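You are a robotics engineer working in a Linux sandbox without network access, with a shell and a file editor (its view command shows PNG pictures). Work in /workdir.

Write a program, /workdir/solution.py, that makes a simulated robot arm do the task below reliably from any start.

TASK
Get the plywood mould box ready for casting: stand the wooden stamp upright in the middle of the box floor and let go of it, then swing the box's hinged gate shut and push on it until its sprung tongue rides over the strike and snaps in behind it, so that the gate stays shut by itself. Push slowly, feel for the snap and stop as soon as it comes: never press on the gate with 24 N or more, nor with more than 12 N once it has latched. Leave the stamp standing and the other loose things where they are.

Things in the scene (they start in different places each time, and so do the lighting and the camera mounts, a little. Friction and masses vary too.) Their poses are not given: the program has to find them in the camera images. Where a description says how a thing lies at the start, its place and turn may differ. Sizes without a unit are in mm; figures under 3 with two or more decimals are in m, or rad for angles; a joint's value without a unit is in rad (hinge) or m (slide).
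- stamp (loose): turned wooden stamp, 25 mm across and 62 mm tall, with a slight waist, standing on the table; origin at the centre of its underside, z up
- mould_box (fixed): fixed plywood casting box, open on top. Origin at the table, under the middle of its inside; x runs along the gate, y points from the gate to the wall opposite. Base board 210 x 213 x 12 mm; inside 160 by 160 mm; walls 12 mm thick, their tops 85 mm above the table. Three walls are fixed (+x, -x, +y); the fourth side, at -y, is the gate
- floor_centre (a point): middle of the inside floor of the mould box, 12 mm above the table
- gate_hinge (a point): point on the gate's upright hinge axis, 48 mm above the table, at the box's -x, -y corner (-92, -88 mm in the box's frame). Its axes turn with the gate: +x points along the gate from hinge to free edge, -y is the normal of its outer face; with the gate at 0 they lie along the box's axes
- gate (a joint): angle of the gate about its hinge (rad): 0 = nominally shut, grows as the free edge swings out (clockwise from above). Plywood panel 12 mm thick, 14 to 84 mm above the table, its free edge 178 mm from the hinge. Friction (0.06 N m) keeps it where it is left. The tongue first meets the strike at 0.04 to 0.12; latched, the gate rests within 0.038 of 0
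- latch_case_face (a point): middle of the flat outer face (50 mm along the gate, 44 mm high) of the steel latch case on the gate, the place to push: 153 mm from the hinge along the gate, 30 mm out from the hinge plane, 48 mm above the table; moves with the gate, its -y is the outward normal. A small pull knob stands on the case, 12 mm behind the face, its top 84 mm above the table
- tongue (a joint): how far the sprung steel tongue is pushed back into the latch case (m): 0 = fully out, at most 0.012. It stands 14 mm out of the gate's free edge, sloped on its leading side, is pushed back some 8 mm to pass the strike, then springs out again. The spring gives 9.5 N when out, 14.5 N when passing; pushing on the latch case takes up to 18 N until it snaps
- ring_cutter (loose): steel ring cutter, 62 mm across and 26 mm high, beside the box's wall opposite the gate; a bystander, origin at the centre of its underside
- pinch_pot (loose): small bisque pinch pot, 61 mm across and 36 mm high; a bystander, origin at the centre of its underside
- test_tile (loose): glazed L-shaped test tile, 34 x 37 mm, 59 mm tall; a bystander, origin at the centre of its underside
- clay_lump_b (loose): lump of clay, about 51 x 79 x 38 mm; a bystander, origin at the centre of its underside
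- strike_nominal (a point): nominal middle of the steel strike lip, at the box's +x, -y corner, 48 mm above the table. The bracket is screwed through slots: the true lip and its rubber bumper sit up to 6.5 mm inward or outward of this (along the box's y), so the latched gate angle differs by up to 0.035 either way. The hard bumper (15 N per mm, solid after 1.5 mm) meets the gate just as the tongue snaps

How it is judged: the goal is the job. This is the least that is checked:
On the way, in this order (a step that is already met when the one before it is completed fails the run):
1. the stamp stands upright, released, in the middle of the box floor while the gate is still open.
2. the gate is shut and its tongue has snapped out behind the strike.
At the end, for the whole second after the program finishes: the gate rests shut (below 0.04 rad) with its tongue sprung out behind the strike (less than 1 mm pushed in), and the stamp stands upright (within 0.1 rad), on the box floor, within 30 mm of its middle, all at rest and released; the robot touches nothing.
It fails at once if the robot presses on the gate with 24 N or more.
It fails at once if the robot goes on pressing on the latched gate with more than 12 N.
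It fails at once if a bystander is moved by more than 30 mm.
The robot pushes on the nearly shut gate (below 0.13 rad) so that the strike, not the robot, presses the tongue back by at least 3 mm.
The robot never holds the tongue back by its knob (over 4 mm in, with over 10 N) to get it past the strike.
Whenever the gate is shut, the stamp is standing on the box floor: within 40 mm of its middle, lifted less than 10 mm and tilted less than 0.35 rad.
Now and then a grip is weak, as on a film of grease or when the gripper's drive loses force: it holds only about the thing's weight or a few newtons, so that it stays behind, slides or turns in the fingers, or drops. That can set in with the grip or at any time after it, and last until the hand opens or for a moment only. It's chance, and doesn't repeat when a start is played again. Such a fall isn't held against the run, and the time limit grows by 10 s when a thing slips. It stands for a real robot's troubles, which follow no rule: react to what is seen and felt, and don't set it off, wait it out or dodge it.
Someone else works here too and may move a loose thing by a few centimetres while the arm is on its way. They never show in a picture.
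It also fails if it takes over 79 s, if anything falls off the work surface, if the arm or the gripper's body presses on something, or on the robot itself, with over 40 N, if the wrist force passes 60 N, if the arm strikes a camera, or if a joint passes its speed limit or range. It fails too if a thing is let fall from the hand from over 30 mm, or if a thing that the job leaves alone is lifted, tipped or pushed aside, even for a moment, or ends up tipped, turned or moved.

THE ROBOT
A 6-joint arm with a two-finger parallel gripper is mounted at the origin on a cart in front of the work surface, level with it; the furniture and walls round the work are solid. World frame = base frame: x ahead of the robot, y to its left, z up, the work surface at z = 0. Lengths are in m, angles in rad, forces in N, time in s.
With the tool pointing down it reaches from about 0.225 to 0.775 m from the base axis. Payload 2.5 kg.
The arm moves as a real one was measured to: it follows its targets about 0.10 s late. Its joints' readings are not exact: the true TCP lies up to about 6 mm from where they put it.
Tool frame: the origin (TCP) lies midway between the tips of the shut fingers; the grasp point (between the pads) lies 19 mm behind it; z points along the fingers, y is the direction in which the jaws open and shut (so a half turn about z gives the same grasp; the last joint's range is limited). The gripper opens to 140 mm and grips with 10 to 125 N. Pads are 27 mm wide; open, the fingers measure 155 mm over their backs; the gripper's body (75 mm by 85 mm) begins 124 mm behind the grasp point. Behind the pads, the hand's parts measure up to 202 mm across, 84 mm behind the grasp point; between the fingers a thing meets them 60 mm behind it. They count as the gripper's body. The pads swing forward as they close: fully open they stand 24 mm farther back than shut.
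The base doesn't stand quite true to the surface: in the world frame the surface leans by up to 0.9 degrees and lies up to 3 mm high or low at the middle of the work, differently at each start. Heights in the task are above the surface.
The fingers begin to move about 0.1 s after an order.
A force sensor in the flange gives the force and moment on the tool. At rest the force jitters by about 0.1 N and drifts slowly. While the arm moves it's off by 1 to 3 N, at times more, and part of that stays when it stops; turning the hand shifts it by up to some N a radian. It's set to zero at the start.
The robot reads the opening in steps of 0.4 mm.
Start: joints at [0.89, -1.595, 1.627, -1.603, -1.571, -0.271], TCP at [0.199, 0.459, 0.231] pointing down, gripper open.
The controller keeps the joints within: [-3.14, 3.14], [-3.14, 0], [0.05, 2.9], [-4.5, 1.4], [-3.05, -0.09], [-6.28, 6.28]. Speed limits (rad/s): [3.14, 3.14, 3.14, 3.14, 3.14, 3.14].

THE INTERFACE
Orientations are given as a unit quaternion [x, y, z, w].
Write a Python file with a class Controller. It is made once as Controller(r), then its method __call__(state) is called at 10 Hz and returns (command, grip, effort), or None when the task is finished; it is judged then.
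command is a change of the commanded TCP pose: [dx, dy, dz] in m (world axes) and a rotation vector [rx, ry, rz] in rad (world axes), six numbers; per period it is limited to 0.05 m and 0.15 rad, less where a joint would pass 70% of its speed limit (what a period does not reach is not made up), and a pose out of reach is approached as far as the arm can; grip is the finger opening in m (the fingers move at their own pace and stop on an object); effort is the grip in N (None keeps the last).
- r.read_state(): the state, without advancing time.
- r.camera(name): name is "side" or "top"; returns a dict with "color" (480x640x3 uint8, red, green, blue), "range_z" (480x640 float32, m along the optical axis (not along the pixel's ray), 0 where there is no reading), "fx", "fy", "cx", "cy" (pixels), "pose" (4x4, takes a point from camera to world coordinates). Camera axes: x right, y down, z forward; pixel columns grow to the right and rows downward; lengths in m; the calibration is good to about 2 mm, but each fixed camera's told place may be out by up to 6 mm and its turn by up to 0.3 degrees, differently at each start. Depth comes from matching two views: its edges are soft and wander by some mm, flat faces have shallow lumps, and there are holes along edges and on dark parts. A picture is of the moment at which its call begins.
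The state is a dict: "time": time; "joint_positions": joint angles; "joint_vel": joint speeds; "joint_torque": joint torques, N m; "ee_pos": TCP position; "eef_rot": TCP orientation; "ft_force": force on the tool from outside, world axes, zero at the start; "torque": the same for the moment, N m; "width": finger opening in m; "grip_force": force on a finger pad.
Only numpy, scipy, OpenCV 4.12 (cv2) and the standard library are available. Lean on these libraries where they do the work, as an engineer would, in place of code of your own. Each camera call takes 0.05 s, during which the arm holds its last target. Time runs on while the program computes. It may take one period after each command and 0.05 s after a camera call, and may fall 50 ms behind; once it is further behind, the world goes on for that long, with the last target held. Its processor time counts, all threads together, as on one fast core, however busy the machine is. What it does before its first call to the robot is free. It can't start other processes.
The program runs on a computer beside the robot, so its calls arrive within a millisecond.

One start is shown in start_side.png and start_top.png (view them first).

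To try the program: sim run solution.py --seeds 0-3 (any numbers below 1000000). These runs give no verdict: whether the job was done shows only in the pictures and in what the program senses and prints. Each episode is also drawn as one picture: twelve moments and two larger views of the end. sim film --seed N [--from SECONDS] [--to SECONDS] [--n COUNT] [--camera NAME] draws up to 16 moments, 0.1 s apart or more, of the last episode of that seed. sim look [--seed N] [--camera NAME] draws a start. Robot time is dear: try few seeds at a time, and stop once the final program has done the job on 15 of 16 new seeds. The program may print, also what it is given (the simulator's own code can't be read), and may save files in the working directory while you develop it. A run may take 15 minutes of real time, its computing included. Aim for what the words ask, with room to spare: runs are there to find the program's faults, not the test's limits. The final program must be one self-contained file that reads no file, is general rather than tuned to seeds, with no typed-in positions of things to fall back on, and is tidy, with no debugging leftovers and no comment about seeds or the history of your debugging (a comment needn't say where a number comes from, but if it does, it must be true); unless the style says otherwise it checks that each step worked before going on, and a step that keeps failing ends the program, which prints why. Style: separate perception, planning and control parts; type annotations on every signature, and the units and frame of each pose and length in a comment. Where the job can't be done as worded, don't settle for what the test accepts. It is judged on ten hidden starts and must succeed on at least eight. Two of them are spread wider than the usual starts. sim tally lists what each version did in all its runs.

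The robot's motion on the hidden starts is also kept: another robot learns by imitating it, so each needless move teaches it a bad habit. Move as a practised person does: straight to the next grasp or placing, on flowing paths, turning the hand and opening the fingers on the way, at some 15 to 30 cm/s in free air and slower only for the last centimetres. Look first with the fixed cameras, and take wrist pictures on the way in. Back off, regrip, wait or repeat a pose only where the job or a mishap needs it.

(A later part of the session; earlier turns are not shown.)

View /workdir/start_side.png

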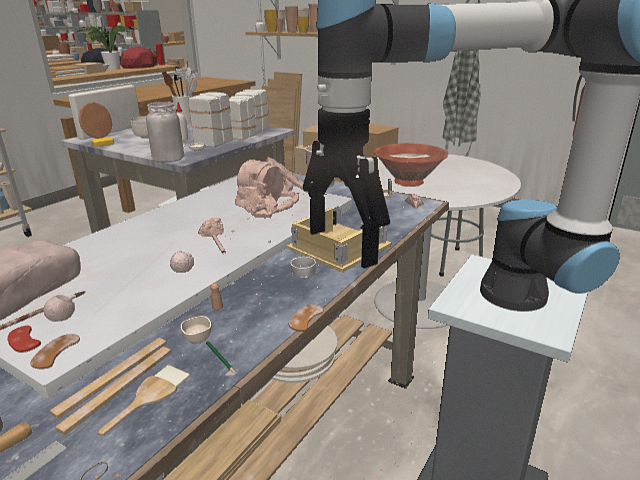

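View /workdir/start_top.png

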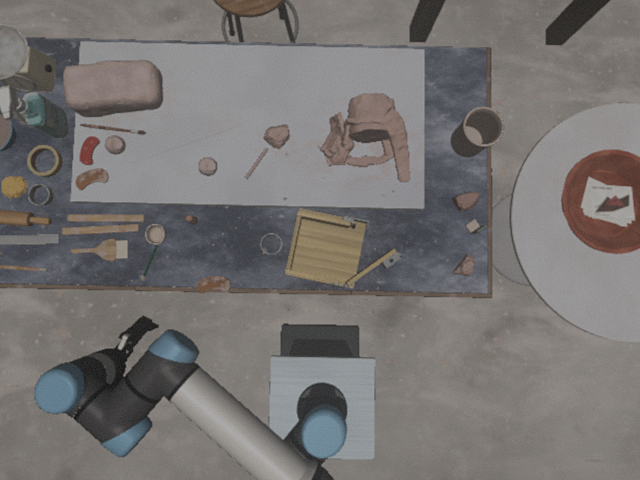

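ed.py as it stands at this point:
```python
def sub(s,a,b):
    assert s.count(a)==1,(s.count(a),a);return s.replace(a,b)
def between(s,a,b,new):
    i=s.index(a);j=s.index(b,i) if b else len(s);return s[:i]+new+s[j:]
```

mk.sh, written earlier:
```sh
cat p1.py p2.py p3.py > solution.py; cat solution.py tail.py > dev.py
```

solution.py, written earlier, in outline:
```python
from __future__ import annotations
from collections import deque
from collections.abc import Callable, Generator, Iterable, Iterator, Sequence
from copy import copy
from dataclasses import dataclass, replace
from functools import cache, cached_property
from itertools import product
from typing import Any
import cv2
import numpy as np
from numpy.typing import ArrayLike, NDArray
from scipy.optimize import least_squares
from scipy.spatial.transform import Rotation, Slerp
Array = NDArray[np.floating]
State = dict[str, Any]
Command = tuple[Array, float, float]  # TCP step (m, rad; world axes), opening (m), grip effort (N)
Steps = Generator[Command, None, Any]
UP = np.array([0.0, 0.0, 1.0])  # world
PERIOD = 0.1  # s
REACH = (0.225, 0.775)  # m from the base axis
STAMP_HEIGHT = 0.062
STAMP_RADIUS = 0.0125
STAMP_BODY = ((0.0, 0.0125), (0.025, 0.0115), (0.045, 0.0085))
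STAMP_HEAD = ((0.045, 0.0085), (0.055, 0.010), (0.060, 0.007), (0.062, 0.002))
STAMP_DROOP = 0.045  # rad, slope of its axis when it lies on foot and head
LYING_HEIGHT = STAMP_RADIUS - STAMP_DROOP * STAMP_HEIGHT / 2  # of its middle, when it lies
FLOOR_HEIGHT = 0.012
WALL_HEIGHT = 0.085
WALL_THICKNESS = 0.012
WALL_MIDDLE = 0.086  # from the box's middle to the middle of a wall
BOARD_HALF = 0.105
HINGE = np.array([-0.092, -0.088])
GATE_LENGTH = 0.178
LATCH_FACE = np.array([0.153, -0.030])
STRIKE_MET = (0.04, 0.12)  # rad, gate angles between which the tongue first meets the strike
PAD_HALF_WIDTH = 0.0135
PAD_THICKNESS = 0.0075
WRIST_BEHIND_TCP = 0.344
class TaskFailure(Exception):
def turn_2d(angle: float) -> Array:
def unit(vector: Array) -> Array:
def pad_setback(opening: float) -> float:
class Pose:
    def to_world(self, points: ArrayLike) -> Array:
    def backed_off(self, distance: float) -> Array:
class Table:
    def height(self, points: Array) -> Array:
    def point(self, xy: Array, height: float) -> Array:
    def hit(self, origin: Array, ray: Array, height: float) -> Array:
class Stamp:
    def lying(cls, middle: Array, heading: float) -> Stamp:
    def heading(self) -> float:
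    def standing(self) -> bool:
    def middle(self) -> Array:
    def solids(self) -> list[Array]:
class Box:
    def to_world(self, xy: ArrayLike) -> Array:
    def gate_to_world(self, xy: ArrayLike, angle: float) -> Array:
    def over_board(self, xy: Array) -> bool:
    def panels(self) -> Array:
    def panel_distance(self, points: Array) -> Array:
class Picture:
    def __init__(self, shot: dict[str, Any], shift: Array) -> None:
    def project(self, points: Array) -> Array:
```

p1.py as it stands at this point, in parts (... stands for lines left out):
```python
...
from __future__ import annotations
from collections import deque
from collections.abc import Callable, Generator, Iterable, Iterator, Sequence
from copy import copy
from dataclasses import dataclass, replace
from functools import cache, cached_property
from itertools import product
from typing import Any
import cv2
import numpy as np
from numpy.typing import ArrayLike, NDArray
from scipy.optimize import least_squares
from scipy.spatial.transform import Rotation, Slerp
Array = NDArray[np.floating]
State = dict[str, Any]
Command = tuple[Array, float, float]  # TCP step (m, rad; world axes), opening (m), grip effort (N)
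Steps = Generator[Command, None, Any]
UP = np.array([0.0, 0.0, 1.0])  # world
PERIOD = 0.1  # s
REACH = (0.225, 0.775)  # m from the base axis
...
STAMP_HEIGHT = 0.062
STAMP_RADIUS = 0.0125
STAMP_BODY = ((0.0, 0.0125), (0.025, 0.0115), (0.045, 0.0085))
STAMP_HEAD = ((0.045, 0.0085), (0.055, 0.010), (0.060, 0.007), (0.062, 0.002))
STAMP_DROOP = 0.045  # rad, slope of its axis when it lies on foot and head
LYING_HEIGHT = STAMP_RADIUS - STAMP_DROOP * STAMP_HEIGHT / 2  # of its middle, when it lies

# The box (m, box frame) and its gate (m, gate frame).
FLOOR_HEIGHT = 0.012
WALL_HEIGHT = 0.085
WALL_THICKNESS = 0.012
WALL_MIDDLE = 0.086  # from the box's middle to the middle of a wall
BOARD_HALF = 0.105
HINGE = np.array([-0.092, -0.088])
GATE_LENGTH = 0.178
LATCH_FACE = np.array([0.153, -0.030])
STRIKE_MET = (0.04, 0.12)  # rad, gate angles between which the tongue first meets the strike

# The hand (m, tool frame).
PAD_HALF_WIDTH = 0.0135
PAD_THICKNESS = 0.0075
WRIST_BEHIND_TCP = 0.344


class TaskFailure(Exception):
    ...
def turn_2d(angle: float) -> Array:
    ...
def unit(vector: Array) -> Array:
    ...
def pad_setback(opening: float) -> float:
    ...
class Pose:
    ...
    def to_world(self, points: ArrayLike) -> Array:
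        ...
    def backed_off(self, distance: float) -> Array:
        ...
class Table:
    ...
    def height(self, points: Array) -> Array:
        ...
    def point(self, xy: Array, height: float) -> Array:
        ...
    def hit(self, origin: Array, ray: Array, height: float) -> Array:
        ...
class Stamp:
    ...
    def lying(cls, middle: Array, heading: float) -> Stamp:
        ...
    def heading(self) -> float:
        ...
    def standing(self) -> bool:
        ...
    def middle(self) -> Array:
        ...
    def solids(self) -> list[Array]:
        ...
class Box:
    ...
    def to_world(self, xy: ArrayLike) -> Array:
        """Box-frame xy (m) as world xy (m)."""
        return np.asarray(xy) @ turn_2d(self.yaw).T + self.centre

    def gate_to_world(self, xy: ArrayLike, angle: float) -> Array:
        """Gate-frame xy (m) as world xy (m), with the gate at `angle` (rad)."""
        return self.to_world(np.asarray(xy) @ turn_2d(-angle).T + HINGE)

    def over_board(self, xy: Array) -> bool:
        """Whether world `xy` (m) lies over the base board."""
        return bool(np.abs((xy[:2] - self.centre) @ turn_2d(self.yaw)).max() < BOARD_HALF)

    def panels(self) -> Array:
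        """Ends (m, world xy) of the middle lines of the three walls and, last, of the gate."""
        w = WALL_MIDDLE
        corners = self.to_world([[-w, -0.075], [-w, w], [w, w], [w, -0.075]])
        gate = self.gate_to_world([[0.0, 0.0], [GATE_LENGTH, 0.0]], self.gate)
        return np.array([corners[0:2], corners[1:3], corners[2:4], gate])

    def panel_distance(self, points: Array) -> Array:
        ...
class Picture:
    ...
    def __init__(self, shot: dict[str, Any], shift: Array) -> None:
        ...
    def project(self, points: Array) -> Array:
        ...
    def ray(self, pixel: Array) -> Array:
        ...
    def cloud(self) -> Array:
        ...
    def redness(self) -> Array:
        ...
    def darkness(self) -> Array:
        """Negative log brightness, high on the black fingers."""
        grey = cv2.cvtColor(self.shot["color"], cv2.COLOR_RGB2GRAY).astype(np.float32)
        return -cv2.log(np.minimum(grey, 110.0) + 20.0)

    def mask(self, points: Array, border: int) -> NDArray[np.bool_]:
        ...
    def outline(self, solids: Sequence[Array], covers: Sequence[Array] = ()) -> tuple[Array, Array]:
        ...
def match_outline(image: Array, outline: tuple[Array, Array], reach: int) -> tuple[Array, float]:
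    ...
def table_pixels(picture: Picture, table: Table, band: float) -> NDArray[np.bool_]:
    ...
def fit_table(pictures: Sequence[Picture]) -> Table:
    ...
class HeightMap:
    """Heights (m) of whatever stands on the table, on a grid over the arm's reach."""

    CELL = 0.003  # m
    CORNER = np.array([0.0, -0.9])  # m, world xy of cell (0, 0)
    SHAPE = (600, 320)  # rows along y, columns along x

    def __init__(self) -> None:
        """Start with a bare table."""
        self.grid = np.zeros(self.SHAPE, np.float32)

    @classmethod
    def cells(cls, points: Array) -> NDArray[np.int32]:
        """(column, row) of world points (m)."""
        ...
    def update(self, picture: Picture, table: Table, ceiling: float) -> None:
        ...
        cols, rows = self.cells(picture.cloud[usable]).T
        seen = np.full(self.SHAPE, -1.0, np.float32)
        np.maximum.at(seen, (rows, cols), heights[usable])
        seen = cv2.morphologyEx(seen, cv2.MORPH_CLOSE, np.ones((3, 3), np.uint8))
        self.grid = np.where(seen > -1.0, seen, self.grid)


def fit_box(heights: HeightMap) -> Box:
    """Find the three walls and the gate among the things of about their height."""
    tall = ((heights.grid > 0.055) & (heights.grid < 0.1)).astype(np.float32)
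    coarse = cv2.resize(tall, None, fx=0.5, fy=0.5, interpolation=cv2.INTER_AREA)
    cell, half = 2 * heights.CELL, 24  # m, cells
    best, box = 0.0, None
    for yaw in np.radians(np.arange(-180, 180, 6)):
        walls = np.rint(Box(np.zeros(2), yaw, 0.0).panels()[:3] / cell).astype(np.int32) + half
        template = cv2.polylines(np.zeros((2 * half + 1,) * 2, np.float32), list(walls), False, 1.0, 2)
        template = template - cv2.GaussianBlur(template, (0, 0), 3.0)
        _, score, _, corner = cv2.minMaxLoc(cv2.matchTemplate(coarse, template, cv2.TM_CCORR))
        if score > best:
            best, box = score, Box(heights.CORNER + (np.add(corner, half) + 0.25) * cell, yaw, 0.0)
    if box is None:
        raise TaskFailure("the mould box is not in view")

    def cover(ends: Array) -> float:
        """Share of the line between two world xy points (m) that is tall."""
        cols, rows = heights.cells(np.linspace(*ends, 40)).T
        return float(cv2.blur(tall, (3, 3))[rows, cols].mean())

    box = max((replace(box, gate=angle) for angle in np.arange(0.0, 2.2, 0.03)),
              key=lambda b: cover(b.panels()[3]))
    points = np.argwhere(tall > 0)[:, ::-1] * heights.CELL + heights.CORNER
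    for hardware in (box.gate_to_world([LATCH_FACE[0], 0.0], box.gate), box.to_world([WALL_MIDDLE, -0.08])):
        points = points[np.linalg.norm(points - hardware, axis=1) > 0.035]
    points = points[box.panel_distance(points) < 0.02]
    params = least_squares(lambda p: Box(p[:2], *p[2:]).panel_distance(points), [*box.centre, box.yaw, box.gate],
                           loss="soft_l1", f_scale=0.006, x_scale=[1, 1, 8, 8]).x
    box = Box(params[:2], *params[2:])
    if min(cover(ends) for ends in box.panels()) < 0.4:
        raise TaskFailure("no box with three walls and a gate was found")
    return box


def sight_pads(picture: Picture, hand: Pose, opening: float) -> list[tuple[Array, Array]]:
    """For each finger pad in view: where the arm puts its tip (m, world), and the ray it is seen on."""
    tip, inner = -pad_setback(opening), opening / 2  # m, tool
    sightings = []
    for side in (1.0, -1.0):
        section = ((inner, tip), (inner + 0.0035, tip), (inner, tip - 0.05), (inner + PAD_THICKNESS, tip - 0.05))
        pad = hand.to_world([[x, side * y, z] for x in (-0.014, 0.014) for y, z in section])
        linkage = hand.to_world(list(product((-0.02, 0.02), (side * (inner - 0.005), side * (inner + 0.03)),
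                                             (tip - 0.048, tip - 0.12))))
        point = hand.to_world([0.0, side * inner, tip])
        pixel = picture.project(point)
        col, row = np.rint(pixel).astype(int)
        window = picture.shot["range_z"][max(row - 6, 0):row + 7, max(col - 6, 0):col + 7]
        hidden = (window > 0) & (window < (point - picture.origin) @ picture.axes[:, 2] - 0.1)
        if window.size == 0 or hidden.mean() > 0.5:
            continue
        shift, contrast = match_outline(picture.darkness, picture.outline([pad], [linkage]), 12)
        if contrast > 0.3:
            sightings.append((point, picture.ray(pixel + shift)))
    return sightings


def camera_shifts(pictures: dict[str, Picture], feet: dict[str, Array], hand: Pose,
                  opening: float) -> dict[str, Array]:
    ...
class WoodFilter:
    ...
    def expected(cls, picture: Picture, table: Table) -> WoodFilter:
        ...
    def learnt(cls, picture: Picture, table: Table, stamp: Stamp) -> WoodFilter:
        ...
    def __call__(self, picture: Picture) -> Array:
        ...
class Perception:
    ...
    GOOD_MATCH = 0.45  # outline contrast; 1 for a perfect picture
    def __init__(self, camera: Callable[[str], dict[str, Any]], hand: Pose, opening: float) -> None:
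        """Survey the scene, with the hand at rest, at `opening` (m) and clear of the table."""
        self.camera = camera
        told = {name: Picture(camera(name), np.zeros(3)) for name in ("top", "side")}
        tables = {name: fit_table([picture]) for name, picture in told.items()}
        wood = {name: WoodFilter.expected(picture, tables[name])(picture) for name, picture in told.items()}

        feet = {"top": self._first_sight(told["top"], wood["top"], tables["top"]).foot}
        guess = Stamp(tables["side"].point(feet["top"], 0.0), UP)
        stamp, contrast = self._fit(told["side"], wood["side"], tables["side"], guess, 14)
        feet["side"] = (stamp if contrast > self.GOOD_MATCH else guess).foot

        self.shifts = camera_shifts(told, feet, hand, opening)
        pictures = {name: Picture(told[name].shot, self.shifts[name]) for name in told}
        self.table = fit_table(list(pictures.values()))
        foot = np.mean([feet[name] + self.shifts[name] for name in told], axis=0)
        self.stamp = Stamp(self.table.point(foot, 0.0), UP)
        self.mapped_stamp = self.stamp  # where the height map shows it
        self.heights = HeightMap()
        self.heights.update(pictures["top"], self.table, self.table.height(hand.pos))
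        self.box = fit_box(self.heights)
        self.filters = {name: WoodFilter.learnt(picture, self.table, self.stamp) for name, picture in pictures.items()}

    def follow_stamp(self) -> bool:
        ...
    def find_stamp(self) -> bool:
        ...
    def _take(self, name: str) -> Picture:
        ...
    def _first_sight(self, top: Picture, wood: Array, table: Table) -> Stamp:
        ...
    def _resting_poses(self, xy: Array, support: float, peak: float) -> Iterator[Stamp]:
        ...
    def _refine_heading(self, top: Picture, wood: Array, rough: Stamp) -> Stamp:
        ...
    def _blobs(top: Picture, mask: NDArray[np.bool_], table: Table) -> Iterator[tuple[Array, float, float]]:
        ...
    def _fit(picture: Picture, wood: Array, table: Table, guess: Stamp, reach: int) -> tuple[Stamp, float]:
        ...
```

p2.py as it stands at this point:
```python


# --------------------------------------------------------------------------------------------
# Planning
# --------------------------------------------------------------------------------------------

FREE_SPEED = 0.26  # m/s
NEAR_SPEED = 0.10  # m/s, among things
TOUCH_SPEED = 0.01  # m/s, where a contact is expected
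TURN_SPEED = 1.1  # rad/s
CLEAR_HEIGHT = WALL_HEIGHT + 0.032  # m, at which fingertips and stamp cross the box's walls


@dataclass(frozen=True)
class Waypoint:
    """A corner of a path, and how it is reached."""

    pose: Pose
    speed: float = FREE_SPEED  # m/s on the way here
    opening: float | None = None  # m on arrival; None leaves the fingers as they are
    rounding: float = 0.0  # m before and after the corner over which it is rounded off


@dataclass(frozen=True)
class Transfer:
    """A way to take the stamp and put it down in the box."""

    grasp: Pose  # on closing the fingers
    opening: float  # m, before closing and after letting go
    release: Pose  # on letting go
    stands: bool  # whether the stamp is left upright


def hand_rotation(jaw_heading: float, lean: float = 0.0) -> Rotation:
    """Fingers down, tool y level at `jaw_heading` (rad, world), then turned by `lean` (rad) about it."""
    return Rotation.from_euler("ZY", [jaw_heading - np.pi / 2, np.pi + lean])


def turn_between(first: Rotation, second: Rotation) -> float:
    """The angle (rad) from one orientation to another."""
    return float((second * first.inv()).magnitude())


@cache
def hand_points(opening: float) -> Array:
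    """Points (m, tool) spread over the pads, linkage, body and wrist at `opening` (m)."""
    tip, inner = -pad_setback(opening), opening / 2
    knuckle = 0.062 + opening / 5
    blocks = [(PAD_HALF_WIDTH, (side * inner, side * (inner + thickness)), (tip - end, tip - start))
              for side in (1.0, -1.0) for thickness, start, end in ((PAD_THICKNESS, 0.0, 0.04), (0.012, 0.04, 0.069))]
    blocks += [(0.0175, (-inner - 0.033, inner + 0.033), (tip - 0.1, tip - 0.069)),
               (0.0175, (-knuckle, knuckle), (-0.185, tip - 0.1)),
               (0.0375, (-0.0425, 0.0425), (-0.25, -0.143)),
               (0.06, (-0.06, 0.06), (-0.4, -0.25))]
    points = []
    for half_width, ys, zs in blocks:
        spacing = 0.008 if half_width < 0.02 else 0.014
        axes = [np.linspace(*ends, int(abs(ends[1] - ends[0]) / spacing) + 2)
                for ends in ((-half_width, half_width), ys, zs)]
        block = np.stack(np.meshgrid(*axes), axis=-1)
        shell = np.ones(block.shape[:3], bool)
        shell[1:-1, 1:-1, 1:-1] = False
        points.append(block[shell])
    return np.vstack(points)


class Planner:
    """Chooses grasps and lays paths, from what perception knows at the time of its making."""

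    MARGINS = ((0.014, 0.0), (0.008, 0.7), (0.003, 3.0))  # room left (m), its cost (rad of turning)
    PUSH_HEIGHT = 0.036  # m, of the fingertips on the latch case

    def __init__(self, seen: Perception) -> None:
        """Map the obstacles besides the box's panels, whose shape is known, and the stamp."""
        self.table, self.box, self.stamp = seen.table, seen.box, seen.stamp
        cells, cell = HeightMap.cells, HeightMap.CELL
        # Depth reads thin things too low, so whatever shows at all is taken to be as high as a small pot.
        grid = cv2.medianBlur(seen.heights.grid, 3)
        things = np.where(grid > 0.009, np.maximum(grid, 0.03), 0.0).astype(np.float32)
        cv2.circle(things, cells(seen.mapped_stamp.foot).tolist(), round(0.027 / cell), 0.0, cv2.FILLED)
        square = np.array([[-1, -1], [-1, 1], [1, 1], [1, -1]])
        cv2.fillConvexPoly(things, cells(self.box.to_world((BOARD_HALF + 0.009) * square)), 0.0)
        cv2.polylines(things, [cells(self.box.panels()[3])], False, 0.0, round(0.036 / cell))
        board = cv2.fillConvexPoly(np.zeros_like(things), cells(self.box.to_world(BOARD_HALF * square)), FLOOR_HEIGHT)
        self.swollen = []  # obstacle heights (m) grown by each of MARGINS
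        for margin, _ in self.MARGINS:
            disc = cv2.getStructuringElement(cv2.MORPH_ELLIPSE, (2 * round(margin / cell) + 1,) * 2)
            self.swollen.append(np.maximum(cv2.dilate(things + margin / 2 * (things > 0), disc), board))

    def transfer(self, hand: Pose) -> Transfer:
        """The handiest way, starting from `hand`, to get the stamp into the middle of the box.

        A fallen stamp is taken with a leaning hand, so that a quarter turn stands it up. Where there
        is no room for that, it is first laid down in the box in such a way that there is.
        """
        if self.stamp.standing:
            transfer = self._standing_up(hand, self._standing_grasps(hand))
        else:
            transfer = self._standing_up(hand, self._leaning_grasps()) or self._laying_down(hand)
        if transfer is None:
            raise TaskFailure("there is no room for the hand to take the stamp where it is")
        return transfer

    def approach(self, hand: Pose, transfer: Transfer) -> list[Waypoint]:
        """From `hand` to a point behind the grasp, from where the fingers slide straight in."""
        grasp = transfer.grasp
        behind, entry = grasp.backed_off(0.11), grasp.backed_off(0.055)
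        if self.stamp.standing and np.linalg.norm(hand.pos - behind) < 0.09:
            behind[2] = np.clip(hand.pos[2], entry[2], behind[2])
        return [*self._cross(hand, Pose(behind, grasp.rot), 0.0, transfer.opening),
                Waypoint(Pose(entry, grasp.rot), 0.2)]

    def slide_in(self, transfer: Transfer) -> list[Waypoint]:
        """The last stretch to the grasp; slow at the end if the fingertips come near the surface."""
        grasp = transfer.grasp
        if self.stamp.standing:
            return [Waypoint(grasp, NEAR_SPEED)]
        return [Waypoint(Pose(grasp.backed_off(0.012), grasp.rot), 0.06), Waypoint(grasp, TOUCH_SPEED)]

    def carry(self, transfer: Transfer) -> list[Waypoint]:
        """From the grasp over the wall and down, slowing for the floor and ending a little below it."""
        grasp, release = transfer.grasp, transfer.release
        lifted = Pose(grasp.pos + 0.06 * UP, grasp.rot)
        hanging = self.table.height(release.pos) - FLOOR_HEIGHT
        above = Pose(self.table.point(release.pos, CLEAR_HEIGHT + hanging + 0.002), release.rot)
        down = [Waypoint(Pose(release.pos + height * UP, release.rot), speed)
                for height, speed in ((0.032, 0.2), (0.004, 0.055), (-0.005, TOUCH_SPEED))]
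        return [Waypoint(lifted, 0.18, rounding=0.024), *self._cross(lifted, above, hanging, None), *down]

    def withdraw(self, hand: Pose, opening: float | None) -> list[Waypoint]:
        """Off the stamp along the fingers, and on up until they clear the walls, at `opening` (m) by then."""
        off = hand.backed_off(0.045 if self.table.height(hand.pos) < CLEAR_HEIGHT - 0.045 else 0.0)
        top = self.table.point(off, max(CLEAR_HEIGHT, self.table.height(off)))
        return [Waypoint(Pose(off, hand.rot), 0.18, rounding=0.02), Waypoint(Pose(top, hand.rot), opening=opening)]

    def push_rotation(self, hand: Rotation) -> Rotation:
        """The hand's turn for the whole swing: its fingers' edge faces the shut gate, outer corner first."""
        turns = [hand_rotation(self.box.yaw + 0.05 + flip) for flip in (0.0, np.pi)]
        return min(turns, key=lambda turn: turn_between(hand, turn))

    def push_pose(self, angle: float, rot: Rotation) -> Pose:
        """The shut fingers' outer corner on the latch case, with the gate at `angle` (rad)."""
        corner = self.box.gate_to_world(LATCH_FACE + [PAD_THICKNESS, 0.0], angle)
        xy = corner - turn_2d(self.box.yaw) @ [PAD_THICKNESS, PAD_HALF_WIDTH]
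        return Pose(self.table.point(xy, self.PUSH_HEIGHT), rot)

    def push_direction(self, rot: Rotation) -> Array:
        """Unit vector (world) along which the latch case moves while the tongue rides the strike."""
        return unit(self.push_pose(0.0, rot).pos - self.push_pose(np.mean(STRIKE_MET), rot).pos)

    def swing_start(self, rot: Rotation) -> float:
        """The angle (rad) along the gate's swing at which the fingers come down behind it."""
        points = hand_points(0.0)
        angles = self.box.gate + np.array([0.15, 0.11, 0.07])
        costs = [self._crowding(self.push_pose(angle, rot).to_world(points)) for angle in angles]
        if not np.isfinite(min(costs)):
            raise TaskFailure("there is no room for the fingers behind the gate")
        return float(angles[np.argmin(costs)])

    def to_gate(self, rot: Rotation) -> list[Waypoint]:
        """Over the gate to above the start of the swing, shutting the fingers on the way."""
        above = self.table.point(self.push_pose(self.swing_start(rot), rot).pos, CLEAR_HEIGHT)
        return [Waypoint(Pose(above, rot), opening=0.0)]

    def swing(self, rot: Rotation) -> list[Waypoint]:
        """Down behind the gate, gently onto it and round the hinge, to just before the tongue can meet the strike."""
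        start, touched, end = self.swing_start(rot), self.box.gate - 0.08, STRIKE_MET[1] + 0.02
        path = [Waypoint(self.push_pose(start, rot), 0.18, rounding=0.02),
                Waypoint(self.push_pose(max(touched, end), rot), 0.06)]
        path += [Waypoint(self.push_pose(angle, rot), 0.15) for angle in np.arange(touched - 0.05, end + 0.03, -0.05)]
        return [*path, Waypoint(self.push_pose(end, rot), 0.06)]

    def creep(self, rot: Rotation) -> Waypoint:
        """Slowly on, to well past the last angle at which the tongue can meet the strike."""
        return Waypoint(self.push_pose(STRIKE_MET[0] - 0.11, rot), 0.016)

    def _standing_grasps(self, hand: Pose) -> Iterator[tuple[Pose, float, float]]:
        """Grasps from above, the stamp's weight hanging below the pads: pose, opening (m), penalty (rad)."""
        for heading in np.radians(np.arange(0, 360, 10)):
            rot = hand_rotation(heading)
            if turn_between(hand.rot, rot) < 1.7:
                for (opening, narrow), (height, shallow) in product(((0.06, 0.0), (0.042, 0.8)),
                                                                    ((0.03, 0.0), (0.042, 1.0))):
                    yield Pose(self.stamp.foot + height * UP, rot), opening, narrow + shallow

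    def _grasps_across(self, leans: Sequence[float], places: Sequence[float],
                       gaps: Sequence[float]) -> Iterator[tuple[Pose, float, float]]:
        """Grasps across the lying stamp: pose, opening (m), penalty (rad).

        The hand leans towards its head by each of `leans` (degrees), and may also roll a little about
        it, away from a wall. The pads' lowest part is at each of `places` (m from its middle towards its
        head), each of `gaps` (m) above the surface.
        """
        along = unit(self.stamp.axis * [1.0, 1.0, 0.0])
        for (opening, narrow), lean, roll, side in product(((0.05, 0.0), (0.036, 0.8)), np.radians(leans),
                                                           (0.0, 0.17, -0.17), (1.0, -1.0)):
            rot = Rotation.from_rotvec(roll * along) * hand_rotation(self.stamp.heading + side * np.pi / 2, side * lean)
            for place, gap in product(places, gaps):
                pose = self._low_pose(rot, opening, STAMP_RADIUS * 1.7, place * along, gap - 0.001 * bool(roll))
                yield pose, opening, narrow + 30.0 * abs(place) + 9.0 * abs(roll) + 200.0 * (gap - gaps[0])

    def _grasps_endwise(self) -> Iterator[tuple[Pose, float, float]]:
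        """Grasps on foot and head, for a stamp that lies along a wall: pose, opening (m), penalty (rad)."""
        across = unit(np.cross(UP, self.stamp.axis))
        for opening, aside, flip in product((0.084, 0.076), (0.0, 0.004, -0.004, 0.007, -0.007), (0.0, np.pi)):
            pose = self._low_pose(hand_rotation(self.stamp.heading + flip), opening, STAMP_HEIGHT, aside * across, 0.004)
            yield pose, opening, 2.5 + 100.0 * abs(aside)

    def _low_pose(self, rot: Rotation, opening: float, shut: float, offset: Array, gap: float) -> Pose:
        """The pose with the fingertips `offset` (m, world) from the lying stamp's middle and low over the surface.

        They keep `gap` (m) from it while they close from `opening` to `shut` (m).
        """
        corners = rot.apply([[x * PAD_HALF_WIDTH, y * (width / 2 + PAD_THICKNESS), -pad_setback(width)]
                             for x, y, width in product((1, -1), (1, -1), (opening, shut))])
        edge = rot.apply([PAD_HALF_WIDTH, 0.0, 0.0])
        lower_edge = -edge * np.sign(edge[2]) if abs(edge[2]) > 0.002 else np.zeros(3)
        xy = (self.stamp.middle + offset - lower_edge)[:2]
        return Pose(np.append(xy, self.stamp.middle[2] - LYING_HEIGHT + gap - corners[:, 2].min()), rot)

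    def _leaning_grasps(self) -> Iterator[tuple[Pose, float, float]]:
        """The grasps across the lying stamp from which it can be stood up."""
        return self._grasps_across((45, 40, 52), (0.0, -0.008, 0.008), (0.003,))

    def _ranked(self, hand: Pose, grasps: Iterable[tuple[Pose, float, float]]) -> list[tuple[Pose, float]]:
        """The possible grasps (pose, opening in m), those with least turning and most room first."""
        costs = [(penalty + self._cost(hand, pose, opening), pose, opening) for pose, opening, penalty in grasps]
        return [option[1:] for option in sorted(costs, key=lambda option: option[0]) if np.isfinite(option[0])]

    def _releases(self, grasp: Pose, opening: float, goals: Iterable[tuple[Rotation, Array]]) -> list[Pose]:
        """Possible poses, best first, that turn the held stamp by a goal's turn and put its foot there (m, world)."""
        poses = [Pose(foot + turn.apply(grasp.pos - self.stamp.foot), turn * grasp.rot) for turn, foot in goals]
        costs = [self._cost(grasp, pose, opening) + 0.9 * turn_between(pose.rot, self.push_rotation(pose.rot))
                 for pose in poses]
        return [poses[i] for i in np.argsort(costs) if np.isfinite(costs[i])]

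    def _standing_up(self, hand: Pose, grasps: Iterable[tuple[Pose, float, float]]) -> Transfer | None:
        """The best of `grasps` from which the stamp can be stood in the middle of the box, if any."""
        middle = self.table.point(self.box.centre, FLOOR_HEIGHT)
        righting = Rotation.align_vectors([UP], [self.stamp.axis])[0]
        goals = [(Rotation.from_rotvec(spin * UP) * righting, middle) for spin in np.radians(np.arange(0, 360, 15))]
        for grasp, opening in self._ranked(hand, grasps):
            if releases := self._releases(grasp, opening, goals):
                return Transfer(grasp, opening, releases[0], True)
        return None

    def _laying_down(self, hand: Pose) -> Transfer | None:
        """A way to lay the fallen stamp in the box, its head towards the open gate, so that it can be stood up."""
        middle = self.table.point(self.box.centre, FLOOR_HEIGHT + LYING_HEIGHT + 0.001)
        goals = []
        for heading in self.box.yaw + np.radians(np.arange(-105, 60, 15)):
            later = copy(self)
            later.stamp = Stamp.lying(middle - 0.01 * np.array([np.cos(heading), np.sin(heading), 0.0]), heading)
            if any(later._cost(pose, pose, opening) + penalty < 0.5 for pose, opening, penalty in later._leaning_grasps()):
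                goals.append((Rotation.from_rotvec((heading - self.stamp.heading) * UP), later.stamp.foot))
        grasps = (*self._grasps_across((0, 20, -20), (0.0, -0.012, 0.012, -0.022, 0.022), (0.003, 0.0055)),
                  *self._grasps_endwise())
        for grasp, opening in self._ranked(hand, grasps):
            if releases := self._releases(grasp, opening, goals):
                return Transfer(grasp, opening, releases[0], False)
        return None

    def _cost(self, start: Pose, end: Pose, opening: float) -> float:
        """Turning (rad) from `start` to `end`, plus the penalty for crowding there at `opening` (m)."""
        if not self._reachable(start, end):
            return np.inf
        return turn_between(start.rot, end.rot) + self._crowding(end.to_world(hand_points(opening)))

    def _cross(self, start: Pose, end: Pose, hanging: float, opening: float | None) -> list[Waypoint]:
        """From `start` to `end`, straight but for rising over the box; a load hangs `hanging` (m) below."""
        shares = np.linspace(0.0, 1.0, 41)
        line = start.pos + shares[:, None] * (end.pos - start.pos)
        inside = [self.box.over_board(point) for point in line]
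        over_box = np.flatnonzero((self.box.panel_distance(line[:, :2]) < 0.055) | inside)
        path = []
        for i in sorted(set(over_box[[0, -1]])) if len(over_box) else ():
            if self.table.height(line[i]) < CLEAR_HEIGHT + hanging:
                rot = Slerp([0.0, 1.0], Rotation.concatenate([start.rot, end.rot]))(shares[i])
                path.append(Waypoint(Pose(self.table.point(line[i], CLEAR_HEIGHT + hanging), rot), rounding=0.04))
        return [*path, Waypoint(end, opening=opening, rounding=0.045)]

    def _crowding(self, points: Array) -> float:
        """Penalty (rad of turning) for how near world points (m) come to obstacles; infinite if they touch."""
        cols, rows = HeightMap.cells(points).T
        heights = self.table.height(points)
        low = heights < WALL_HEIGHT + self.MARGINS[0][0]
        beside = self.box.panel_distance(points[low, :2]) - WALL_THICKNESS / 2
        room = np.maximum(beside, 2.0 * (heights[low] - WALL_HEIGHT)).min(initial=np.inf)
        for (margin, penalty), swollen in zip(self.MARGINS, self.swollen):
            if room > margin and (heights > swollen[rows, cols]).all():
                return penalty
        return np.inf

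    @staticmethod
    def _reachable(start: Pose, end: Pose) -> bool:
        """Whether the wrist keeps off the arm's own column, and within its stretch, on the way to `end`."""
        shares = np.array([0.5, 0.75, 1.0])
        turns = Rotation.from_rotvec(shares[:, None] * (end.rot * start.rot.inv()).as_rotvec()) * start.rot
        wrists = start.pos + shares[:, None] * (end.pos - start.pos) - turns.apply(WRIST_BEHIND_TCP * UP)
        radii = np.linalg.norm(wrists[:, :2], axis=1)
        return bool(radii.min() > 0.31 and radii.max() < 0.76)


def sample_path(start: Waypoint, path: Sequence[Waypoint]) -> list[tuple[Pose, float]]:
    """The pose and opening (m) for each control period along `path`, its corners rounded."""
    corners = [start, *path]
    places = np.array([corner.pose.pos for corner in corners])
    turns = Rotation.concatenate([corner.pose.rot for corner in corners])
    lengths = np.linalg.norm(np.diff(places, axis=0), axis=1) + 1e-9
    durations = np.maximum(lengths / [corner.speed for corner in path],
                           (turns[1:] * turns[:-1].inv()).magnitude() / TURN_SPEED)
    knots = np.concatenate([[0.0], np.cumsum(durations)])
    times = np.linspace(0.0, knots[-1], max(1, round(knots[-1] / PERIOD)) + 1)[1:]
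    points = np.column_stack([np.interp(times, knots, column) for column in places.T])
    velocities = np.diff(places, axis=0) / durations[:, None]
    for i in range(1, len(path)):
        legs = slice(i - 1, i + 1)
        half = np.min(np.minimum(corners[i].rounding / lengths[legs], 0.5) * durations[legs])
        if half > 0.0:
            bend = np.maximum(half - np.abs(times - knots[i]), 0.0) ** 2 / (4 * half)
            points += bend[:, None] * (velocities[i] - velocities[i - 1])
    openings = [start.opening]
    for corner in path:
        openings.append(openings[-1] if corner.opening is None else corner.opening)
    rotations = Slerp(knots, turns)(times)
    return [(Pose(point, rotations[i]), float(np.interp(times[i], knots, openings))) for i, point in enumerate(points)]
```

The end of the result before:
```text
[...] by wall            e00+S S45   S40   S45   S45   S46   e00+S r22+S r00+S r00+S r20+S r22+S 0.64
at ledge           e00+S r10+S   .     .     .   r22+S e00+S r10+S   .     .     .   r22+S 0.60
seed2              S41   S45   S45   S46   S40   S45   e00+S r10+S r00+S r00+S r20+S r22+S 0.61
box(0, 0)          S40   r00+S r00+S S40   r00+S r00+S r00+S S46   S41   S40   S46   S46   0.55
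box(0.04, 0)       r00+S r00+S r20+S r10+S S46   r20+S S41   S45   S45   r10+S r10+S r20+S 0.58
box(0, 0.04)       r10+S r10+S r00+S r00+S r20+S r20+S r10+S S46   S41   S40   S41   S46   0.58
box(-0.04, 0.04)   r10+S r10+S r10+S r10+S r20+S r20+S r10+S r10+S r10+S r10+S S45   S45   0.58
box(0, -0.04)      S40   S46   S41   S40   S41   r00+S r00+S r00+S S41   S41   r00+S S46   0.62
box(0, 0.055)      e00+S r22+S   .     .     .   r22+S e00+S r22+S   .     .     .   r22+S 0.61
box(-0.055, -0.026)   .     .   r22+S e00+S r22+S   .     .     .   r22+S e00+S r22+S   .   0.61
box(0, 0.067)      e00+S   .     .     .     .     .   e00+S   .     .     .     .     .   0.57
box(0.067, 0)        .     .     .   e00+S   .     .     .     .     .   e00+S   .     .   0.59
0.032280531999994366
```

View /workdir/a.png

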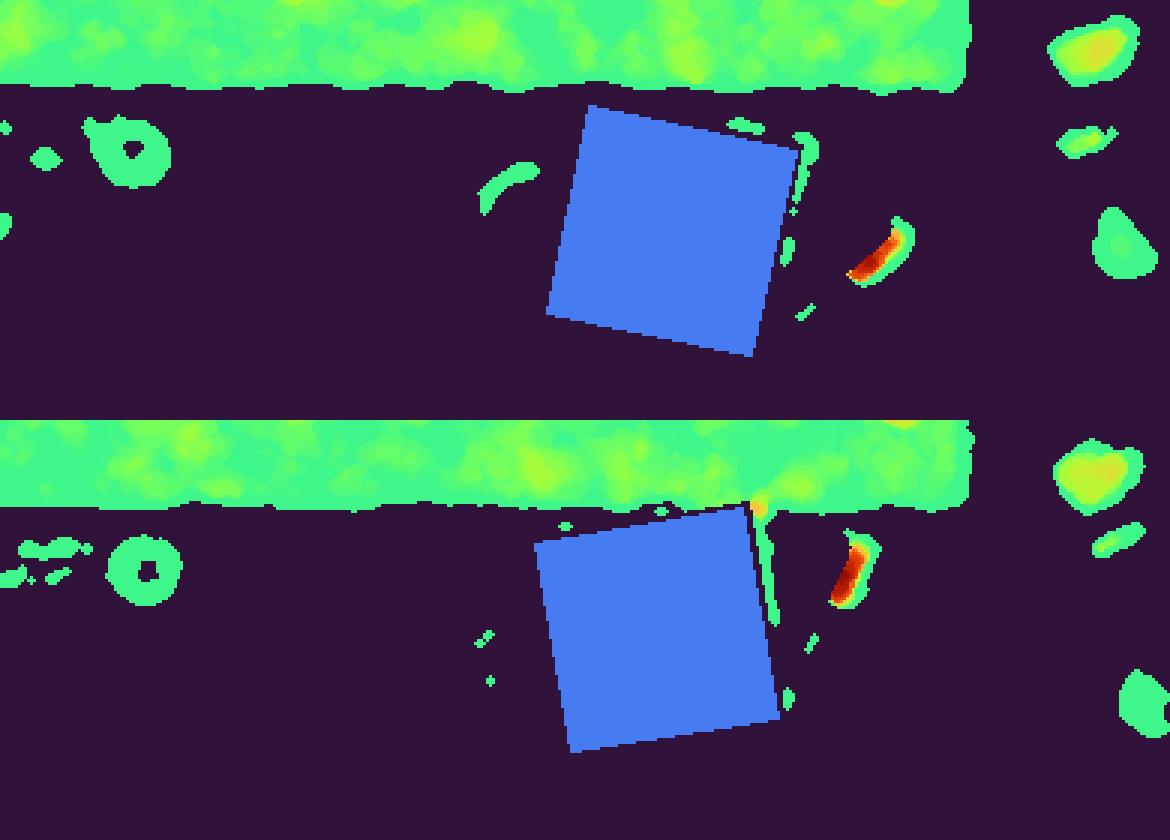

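```bash
cd /workdir; python3 - <<'E'
from ed import *
s=open('p1.py').read()
s=sub(s,"BOARD_HALF = 0.105\n","BOARD_MIDDLE = np.array([0.0, -0.007])\nBOARD_HALF = np.array([0.105, 0.1065])\n")
s=sub(s,"# The hand (m, tool frame).","# The ring cutter (m).\nRING_RADIUS = 0.031\nRING_HEIGHT = 0.026\n\n# The hand (m, tool frame).")
s=between(s,"    def over_board(","    def panels(",'''    def from_world(self, points: Array) -> Array:
        """World points (m) as box-frame xy (m)."""
        return (points[..., :2] - self.centre) @ turn_2d(self.yaw)

    def over_board(self, points: Array) -> NDArray[np.bool_]:
        """Whether each of the world points (m) lies over the base board."""
        return (np.abs(self.from_world(points) - BOARD_MIDDLE) < BOARD_HALF).all(axis=-1)

    def board(self, border: float) -> Array:
        """Corners (m, world xy) of the base board, grown by `border` (m)."""
        return self.to_world(BOARD_MIDDLE + (BOARD_HALF + border) * [[-1, -1], [-1, 1], [1, 1], [1, -1]])

''')
s=sub(s,"def sight_pads(",'''def find_ring(top: Picture, table: Table, box: Box) -> Array:
    """World xy (m) of the ring cutter, a bright circle behind the box that is too thin to show in depth."""
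    corners = np.array([table.point(xy, RING_HEIGHT) for xy in box.to_world(list(product((-0.1, 0.1), (0.13, 0.23))))])
    radius = top.focal[0] * RING_RADIUS / (top.origin[2] - corners[0, 2])  # px
    off_circle = np.hypot(*np.mgrid[-15:16, -15:16]) - radius
    kernel = (1.0 - off_circle ** 2) * np.exp(-off_circle ** 2 / 2.0)
    ridge = cv2.filter2D(-top.darkness, -1, kernel - kernel.mean())
    pixel = cv2.minMaxLoc(ridge, top.mask(corners, 1).astype(np.uint8))[3]
    return table.hit(top.origin, top.ray(np.array(pixel)), RING_HEIGHT)[:2]


def sight_pads(''')
s=sub(s,"        self.box = fit_box(self.heights)\n","        self.box = fit_box(self.heights)\n        self.ring = find_ring(pictures[\"top\"], self.table, self.box)  # m, world xy\n")
s=between(s,"    def __init__(self) -> None:\n        \"\"\"Start with a bare table","def fit_box(",'''    def __init__(self, picture: Picture, table: Table, ceiling: float) -> None:
        """Map a picture from above; all that is higher than `ceiling` (m) is the arm and is left out."""
        heights = table.height(picture.cloud).astype(np.float32)
        arm = cv2.dilate((heights > ceiling).astype(np.uint8), np.ones((11, 11), np.uint8)) > 0
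        usable = (heights > -0.02) & ~arm
        cols, rows = self.cells(picture.cloud[usable]).T
        grid = np.zeros(self.SHAPE, np.float32)
        np.maximum.at(grid, (rows, cols), heights[usable])
        self.grid = cv2.morphologyEx(grid, cv2.MORPH_CLOSE, np.ones((3, 3), np.uint8))

    @classmethod
    def cells(cls, points: Array) -> NDArray[np.int32]:
        """(column, row) of world points (m)."""
        cells = np.rint((points[..., :2] - cls.CORNER) / cls.CELL).astype(np.int32)
        return np.clip(cells, 0, np.array(cls.SHAPE[::-1], np.int32) - 1)


''')
s=sub(s,'''        self.heights = HeightMap()
        self.heights.update(pictures["top"]''','''        self.heights = HeightMap(pictures["top"]''')
s=sub(s,"return -cv2.log(np.minimum(grey, 110.0) + 20.0)","return -cv2.log(np.minimum(grey, 110.0) + 20.0)")
open('p1.py','w').write(s)
s=open('p2.py').read()
s=between(s,"        square = np.array","        self.swollen = []",'''        cv2.fillConvexPoly(things, cells(self.box.board(0.009)), 0.0)
        cv2.polylines(things, [cells(self.box.panels()[3])], False, 0.0, round(0.036 / cell))
        cv2.circle(things, cells(seen.ring).tolist(), round(RING_RADIUS / cell), RING_HEIGHT, 1)
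        board = cv2.fillConvexPoly(np.zeros_like(things), cells(self.box.board(0.0)), FLOOR_HEIGHT)
''')
s=sub(s,"        inside = [self.box.over_board(point) for point in line]\n","")
s=sub(s,"< 0.055) | inside)","< 0.055) | self.box.over_board(line))")
open('p2.py','w').write(s)
E
sed -i 's/ridge = cv2.filter2D(-top.darkness, -1, kernel - kernel.mean())/grey = cv2.cvtColor(top.shot["color"], cv2.COLOR_RGB2GRAY)\n    ridge = cv2.filter2D(grey, cv2.CV_32F, kernel - kernel.mean())/' p1.py
sh mk.sh; cat > t8.py <<'E'
import pickle,glob
from solution import *
ims=[]
for f in sorted(glob.glob('data/r_*')):
    d=pickle.load(open(f,'rb'));sh=d['shots'];st=sh[0][1];q=[sh[0][2],sh[1][2]]
    P=Perception(lambda n:q.pop(0),Pose(st['ee_pos'],Rotation.from_quat(st['eef_rot'])),st['width'])
    pic=Picture(sh[0][2],P.shifts['top']);u,v=pic.project(np.append(P.box.to_world([0,.04]),0)).round().astype(int)
    im=cv2.resize(cv2.convertScaleAbs(sh[0][2]['color'][v-48:v+48,u-64:u+64,::-1],alpha=1.4),None,fx=3,fy=3,interpolation=cv2.INTER_CUBIC)
    px=lambda p:((pic.project(np.array(p))-[u-64,v-48]+.5)*3).astype('i4')
    cv2.polylines(im,[px([P.table.point(x,.012) for x in P.box.board(0)])],True,(0,0,255));cv2.circle(im,px(P.table.point(P.ring,.026)).tolist(),3,(0,0,255),-1);ims.append(im)
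    print(P.box.from_world(P.ring).round(3),end=' ')
cv2.imwrite('a.png',np.vstack([np.hstack(ims[i:i+5]) for i in(0,5,10)]))
E
python3 t8.py
```

View /workdir/a.png

```text
[-0.02   0.159] [0.018 0.151] [0.037 0.154] [-0.017  0.16 ] [0.013 0.158] [-0.006  0.158] [-0.015  0.154] [-0.015  0.159] [0.029 0.151] [0.015 0.152] [0.012 0.159] [-0.013  0.153] [0.035 0.155] [-0.004  0.148] [0.012 0.148]
```

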